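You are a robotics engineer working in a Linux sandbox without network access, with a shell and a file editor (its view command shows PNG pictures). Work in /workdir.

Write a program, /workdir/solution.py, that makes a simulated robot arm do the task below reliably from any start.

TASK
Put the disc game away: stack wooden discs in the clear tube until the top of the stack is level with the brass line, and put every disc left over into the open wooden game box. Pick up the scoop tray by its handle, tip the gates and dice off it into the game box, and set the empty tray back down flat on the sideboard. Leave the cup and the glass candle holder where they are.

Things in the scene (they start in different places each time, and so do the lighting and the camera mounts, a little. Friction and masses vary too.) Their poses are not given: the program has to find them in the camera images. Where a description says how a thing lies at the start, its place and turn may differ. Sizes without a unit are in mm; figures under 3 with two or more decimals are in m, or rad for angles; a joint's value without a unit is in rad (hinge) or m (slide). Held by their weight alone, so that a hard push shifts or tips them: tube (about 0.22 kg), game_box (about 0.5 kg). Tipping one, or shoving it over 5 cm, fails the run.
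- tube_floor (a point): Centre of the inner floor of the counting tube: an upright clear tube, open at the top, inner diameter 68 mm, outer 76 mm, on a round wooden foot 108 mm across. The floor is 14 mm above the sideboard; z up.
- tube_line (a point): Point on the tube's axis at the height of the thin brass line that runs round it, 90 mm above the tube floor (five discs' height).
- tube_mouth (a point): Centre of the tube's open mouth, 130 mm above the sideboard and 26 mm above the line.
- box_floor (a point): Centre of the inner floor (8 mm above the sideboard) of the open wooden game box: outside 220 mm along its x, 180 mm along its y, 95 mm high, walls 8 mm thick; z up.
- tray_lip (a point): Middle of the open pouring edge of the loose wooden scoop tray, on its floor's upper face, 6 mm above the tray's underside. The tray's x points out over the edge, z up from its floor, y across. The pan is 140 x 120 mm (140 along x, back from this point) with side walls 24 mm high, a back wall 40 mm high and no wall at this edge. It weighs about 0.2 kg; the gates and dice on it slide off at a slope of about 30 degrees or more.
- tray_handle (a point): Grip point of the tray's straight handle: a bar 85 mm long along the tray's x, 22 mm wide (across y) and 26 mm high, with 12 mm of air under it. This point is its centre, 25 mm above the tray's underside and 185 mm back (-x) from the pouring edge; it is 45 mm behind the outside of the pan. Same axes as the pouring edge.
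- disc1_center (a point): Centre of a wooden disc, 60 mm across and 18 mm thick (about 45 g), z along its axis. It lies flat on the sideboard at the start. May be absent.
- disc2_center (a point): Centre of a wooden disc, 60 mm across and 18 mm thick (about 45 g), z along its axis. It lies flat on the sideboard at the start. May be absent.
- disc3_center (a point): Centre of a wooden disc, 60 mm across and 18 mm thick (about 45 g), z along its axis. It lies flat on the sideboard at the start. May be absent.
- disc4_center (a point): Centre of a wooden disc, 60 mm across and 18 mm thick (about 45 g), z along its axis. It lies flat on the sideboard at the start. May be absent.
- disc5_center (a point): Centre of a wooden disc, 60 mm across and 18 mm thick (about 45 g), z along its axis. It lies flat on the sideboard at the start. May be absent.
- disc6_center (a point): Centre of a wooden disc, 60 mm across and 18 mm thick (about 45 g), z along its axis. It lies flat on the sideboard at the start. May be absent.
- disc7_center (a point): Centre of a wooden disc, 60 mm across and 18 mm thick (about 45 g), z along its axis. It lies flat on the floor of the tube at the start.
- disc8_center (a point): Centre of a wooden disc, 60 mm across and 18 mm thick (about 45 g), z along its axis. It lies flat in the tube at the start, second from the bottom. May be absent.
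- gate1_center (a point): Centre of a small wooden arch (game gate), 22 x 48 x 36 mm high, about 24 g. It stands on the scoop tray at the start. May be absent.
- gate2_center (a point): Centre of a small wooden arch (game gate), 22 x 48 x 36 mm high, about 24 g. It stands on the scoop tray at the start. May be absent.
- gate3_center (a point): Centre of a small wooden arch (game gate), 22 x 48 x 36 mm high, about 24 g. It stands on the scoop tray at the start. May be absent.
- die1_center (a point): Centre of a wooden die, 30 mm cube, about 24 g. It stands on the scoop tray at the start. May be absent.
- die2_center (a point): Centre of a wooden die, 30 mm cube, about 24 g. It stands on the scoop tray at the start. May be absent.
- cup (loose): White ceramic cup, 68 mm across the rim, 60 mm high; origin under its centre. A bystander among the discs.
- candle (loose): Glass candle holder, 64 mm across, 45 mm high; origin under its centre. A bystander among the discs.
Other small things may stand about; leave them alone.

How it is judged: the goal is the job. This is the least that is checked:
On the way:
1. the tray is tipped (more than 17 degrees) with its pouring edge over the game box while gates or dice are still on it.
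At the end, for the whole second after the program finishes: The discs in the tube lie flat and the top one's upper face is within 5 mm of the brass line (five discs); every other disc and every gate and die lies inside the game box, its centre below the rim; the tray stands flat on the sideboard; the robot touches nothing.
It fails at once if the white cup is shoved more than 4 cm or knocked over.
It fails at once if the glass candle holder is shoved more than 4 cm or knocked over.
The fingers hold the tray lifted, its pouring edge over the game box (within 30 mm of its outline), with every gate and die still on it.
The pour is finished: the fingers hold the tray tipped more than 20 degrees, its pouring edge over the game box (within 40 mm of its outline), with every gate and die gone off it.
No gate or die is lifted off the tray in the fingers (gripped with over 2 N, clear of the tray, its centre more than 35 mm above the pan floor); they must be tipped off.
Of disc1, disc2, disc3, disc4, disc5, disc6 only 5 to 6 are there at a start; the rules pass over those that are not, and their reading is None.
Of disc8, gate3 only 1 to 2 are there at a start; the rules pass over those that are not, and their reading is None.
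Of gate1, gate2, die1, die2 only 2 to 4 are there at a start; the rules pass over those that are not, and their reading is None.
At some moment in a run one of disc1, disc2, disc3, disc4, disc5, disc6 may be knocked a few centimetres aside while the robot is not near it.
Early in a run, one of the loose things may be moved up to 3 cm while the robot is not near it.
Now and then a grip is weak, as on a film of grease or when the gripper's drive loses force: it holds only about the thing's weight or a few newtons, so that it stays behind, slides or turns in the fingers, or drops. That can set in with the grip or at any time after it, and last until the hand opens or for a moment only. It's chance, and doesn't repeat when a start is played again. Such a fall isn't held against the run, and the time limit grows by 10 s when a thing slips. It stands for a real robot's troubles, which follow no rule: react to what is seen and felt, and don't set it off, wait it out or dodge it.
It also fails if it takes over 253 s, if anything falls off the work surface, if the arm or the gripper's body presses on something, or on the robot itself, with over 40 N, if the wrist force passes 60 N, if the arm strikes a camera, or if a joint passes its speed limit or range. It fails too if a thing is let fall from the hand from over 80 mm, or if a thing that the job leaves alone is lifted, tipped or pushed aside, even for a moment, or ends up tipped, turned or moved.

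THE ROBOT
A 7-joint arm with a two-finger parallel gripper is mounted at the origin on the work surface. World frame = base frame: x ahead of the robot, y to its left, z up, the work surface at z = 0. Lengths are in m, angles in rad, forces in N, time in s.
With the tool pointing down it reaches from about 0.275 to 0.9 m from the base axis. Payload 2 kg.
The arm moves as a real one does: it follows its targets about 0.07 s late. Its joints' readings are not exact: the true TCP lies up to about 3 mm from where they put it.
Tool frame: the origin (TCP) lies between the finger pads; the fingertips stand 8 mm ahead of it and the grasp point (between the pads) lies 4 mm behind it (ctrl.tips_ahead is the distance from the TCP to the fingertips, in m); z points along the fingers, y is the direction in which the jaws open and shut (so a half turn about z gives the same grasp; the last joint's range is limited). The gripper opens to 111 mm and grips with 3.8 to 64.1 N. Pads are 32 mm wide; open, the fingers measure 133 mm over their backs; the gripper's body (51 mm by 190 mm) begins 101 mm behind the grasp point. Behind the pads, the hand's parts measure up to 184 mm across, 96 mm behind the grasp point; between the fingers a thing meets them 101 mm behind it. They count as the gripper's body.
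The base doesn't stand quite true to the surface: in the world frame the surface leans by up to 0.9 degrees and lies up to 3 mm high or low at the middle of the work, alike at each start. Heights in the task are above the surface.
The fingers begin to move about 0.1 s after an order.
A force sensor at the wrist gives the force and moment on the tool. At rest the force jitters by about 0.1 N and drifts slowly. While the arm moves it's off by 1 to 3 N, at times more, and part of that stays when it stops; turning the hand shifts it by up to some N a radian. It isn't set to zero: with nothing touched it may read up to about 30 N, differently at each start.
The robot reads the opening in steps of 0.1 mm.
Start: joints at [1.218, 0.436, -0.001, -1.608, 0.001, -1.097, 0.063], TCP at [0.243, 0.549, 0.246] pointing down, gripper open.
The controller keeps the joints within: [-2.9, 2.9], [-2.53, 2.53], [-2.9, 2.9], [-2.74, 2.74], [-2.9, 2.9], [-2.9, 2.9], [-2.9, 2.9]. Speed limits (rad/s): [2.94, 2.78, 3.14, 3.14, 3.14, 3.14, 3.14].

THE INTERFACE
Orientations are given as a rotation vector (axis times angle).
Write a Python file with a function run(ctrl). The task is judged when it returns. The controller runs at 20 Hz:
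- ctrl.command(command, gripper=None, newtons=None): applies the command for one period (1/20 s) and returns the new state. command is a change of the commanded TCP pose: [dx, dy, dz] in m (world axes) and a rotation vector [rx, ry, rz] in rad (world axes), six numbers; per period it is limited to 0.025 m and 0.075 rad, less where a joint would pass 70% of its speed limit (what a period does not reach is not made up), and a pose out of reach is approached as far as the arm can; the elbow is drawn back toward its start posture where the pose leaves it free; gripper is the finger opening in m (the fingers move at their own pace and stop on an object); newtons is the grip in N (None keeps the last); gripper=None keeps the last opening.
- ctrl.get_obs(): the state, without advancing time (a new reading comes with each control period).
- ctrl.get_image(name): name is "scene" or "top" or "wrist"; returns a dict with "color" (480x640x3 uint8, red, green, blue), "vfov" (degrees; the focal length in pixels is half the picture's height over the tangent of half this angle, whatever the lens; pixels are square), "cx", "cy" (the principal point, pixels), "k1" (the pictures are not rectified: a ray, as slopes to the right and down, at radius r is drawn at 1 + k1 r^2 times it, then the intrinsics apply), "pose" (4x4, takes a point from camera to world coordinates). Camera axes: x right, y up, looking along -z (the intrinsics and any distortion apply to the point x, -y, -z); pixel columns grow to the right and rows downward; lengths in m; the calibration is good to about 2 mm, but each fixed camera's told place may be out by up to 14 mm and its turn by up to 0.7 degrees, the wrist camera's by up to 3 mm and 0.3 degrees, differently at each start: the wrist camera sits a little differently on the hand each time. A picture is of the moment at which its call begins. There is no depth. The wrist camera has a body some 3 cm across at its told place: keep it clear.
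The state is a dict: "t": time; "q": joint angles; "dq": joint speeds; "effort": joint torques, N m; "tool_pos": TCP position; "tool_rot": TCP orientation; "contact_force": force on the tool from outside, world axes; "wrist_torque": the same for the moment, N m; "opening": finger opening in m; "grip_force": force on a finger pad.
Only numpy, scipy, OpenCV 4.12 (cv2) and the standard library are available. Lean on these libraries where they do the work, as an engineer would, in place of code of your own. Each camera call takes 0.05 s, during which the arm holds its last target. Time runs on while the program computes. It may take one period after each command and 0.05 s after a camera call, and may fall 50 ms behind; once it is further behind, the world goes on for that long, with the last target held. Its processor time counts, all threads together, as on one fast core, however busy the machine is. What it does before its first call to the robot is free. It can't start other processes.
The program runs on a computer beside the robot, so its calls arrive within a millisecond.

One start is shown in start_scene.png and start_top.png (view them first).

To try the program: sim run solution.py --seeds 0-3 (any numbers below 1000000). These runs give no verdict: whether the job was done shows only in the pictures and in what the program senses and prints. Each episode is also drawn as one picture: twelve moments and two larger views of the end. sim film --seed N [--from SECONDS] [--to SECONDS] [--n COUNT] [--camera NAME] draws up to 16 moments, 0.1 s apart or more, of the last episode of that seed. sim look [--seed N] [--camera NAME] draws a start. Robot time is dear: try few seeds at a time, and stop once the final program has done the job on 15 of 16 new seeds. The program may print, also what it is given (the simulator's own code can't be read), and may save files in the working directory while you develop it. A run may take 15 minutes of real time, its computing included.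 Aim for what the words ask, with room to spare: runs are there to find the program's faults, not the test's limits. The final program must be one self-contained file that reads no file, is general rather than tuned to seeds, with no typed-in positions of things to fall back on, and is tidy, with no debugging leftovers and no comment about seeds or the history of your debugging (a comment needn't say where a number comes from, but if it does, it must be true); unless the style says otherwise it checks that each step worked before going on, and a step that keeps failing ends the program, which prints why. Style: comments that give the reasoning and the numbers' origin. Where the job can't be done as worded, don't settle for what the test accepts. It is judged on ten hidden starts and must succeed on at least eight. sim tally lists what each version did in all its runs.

View /workdir/start_scene.png

View /workdir/start_top.png

```bash
cd /workdir; ls -la; sim --help; sim run --help; sim look --help; sim film --help; nproc; python3 -c "import cv2,scipy,numpy;print(cv2.__version__,scipy.__version__,numpy.__version__)"
```

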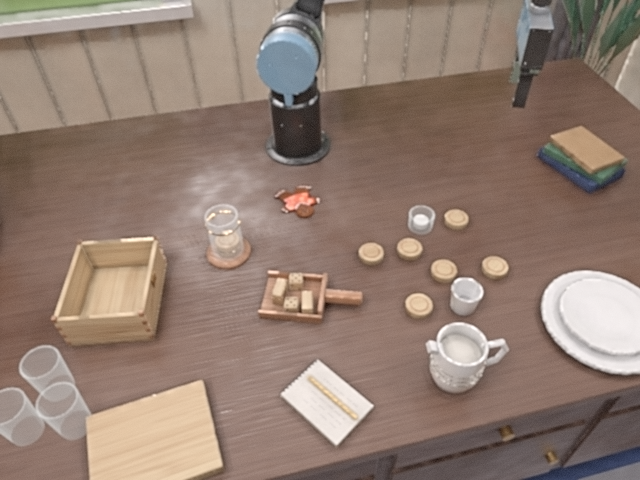

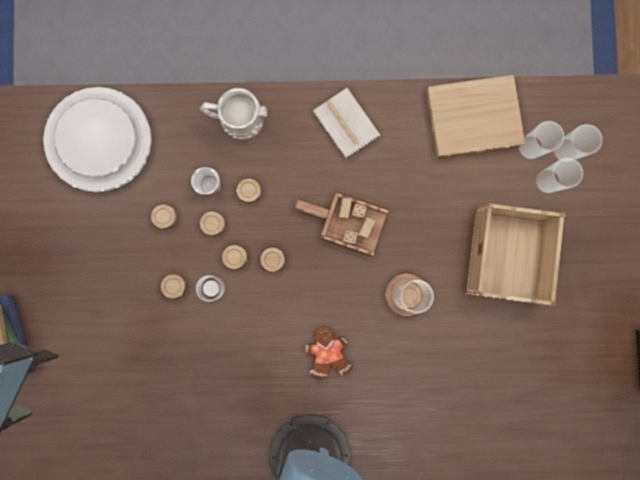

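```text
total 784
drwxr-xr-x  3 agent agent   4096 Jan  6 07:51 .
drwxr-xr-x 23 root  root    4096 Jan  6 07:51 ..
drwxr-xr-x  2 agent agent   4096 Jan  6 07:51 pics
-rw-r--r--  1 agent agent 418891 Jan  1  1970 start_scene.png
-rw-r--r--  1 agent agent 365403 Jan  1  1970 start_top.png
usage: sim [-h] {run,look,film,tally} ...

positional arguments:
  {run,look,film,tally}

options:
  -h, --help            show this help message and exit
usage: sim run [-h] [--seeds SEEDS] [--film] program

positional arguments:
  program

options:
  -h, --help     show this help message and exit
  --seeds SEEDS
  --film
usage: sim look [-h] [--seed SEED] [--camera CAMERA]

options:
  -h, --help       show this help message and exit
  --seed SEED
  --camera CAMERA
usage: sim film [-h] [--seed SEED] [--from START] [--to STOP] [--n N]
                [--camera CAMERA]

options:
  -h, --help       show this help message and exit
  --seed SEED
  --from START
  --to STOP
  --n N
  --camera CAMERA
4
4.12.0 1.16.1 2.3.5
```

```bash
cd /workdir; for s in 0 1 2 3 4 5 6 7; do sim look --seed $s --camera top; done; sim look --seed 0 --camera wrist; sim look --seed 1; ls pics; sim tally
```

```text
picture: /workdir/pics/look_1.png
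picture: /workdir/pics/look_2.png
picture: /workdir/pics/look_3.png
picture: /workdir/pics/look_4.png
picture: /workdir/pics/look_5.png
picture: /workdir/pics/look_6.png
picture: /workdir/pics/look_7.png
picture: /workdir/pics/look_8.png
picture: /workdir/pics/look_9.png
picture: /workdir/pics/look_10.png
look_1.png
look_10.png
look_2.png
look_3.png
look_4.png
look_5.png
look_6.png
look_7.png
look_8.png
look_9.png
no runs yet
```

```bash
cd /workdir; mkdir -p dev; cat > dev/mont.py <<'E'
import cv2,sys,numpy as np
def mont(out,ims,cols):
    ims=[cv2.imread(i) if isinstance(i,str) else i for i in ims]
    h,w=ims[0].shape[:2]
    ims=[cv2.resize(i,(w,h)) for i in ims]
    while len(ims)%cols: ims.append(np.zeros_like(ims[0]))
    cv2.imwrite(out,np.vstack([np.hstack(ims[i:i+cols]) for i in range(0,len(ims),cols)]))
if __name__=='__main__': mont(sys.argv[1],sys.argv[3:],int(sys.argv[2]))
E
python3 dev/mont.py dev/m.png 3 pics/look_{2,3,4,5,6,7,8,9,10}.png
```

View /workdir/dev/m.png

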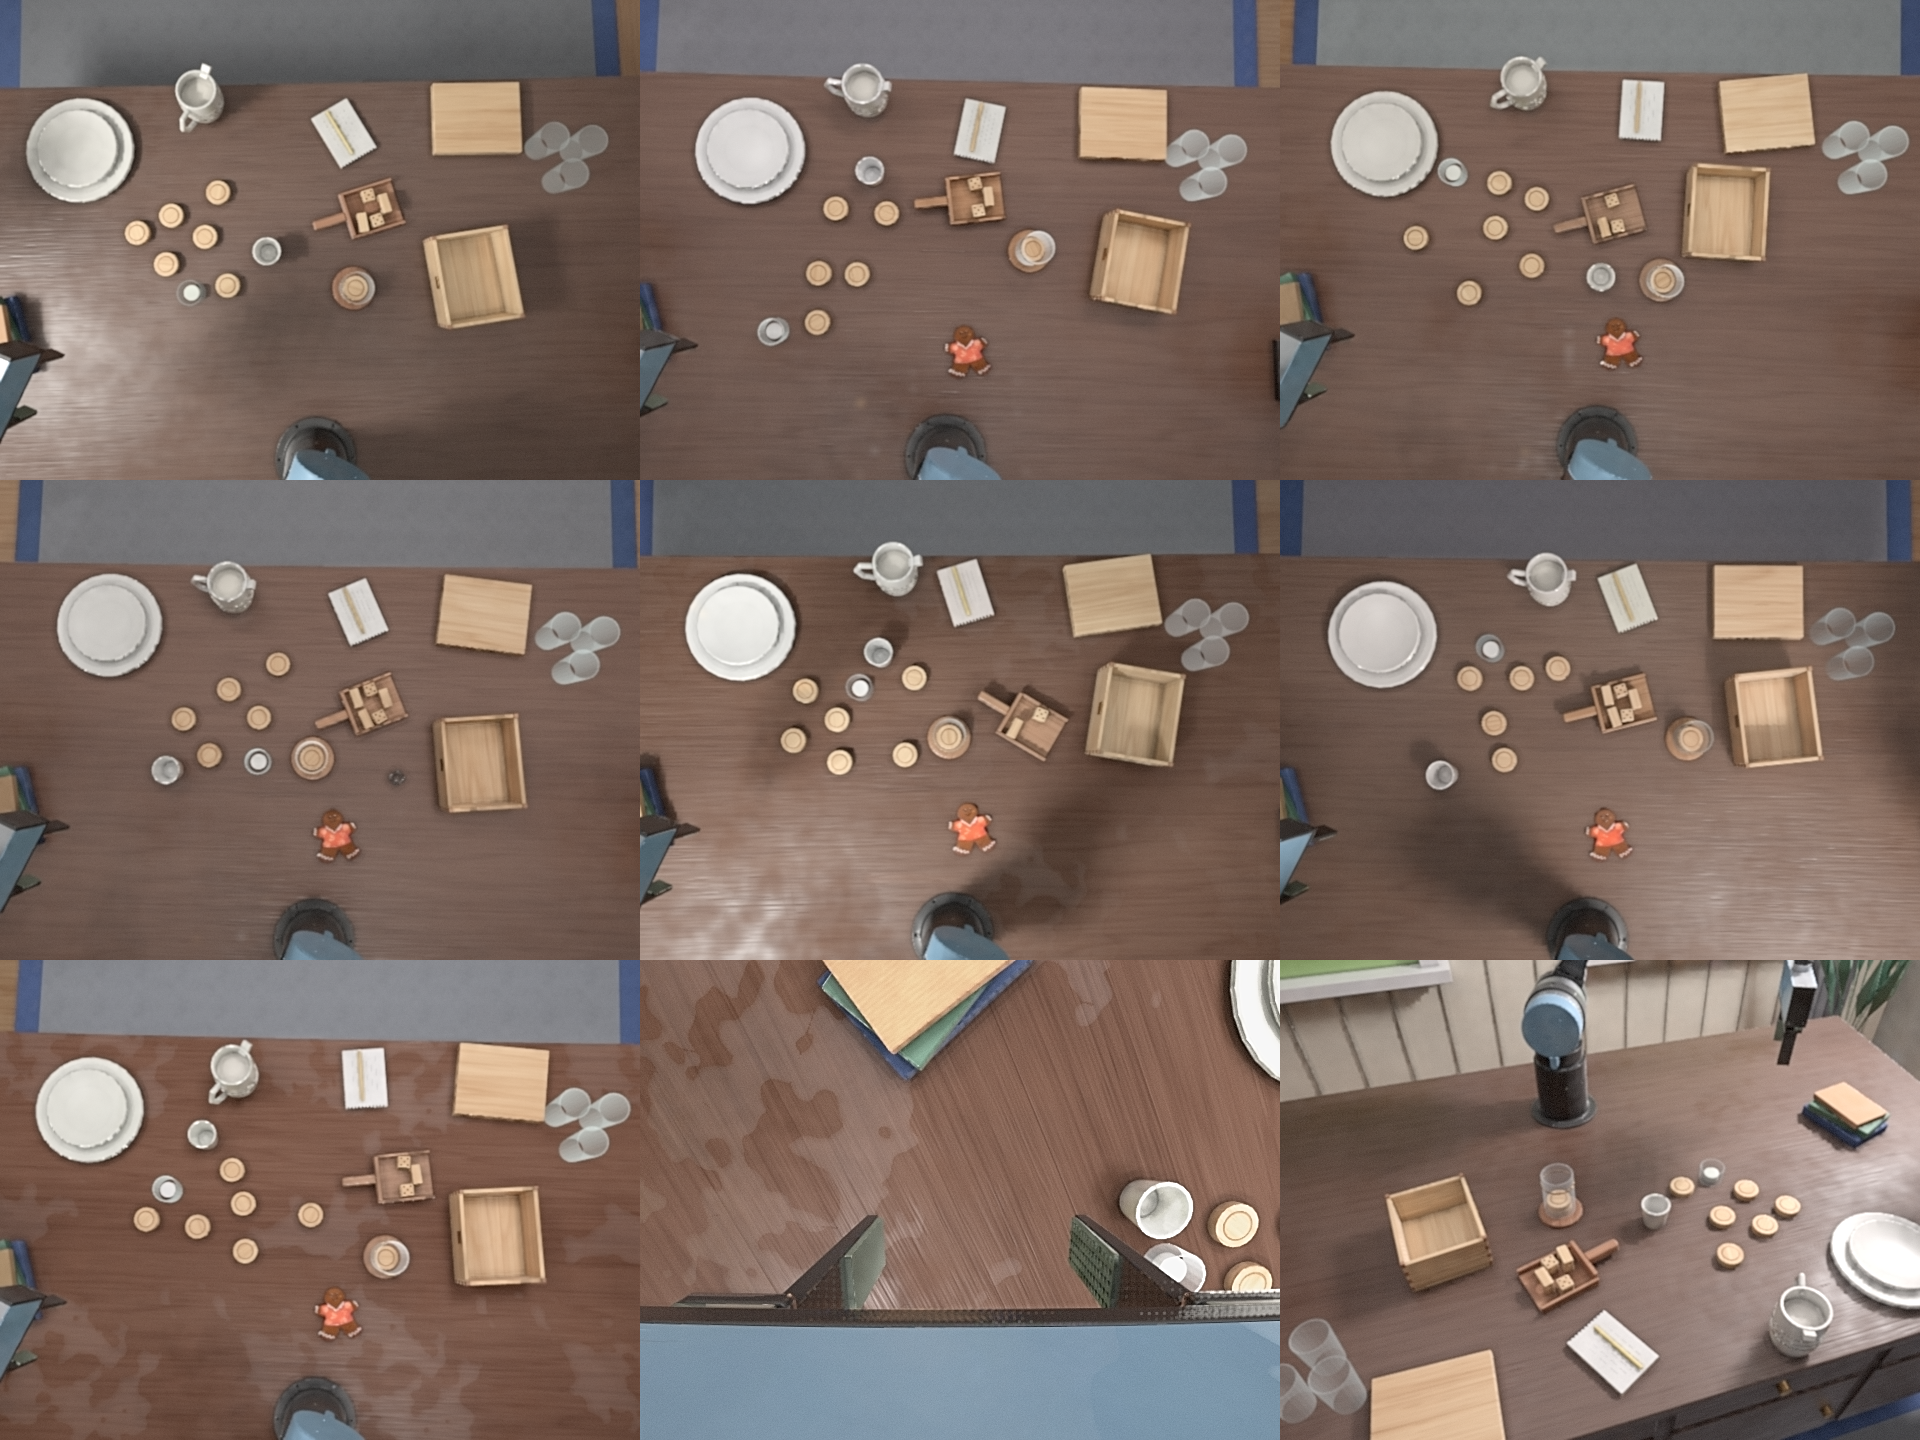

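```bash
cd /workdir; cat > dev/e0.py <<'E'
import numpy as np, pickle, time
from scipy.spatial.transform import Rotation as R
def run(ctrl):
    np.set_printoptions(precision=4,suppress=True)
    o=ctrl.get_obs(); print(o, ctrl.tips_ahead, [a for a in dir(ctrl) if a[0]!='_'])
    D={}
    for n in ('top','scene','wrist'):
        im=ctrl.get_image(n); D[n]=im
        print(n,{k:v for k,v in im.items() if k!='color'})
    T=np.eye(4);T[:3,:3]=R.from_rotvec(o['tool_rot']).as_matrix();T[:3,3]=o['tool_pos']
    print(T, np.linalg.inv(T)@D['wrist']['pose'])
    pickle.dump(D,open('dev/d_%d.pkl'%int(time.time()*1000%1e9),'wb'))
E
sim run dev/e0.py --seeds 0; ls dev pics
```

```text
seed 0: ran (1.45 s)
  peaks (forces smoothed over 0.04 s; joint_speed as a share of its limit): {'wrist_N': 0.03, 'joint_speed': 0.0}
  printed:
    {'t': 0.0, 'q': array([ 1.2184,  0.4363, -0.0011, -1.6082,  0.0007, -1.0971,  0.063 ]), 'dq': array([-0.0009, -0.0002, -0.0007, -0.0001,  0.0005,  0.0024, -0.0001]), 'effort': array([ -0.1196, -44.2061,  -2.0098,  15.3563,  -0.7206,   0.044 ,
             0.0037]), 'tool_pos': array([0.2428, 0.5487, 0.2465]), 'tool_rot': array([-2.6329, -1.7138,  0.0003]), 'contact_force': array([  7.0222,  13.762 , -23.0684]), 'wrist_torque': array([ 0.324 , -0.4071, -0.1459]), 'grip_force': 0.0, 'opening': 0.11114199999999999} 0.008 ['MotionError', 'command', 'get_image', 'get_obs', 'tips_ahead']
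    top {'vfov': 51.97240258574463, 'cx': 315.1161143470267, 'cy': 246.53741227961183, 'k1': 0.019724017705748952, 'pose': array([[-0.013 ,  0.9977, -0.0659,  0.4448],
           [-0.9998, -0.0122,  0.0134,  0.0016],
           [ 0.0126,  0.0661,  0.9977,  1.243 ],
           [ 0.    ,  0.    ,  0.    ,  1.    ]])}
    scene {'vfov': 48.50388958708977, 'cx': 333.764903475196, 'cy': 240.66394678874468, 'k1': -0.011163405417701134, 'pose': array([[ 0.2603, -0.7076,  0.657 ,  1.3168],
           [ 0.9655,  0.193 , -0.1747, -0.2134],
           [-0.0031,  0.6798,  0.7334,  1.0183],
           [ 0.    ,  0.    ,  0.    ,  1.    ]])}
    wrist {'vfov': 69.79665200585893, 'cx': 323.81627229973384, 'cy': 236.72323963590134, 'k1': -0.045185877110299005, 'pose': array([[ 0.9144,  0.3951,  0.0884,  0.2655],
           [-0.4048,  0.8918,  0.2021,  0.614 ],
           [ 0.001 , -0.2205,  0.9754,  0.4343],
           [ 0.    ,  0.    ,  0.    ,  1.    ]])}
    [[ 0.4048  0.9144 -0.0002  0.2428]
     [ 0.9144 -0.4048 -0.      0.5487]
     [-0.0001 -0.0002 -1.      0.2465]
     [ 0.      0.      0.      1.    ]] [[-0.0001  0.9754  0.2205  0.0689]
     [ 1.      0.0003 -0.0012 -0.0057]
     [-0.0012  0.2205 -0.9754 -0.1879]
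     [ 0.      0.      0.      1.    ]]
1 run
dev:
d_222157381.pkl
e0.py
m.png
mont.py

pics:
look_1.png
look_10.png
look_2.png
look_3.png
look_4.png
look_5.png
look_6.png
look_7.png
look_8.png
look_9.png
```

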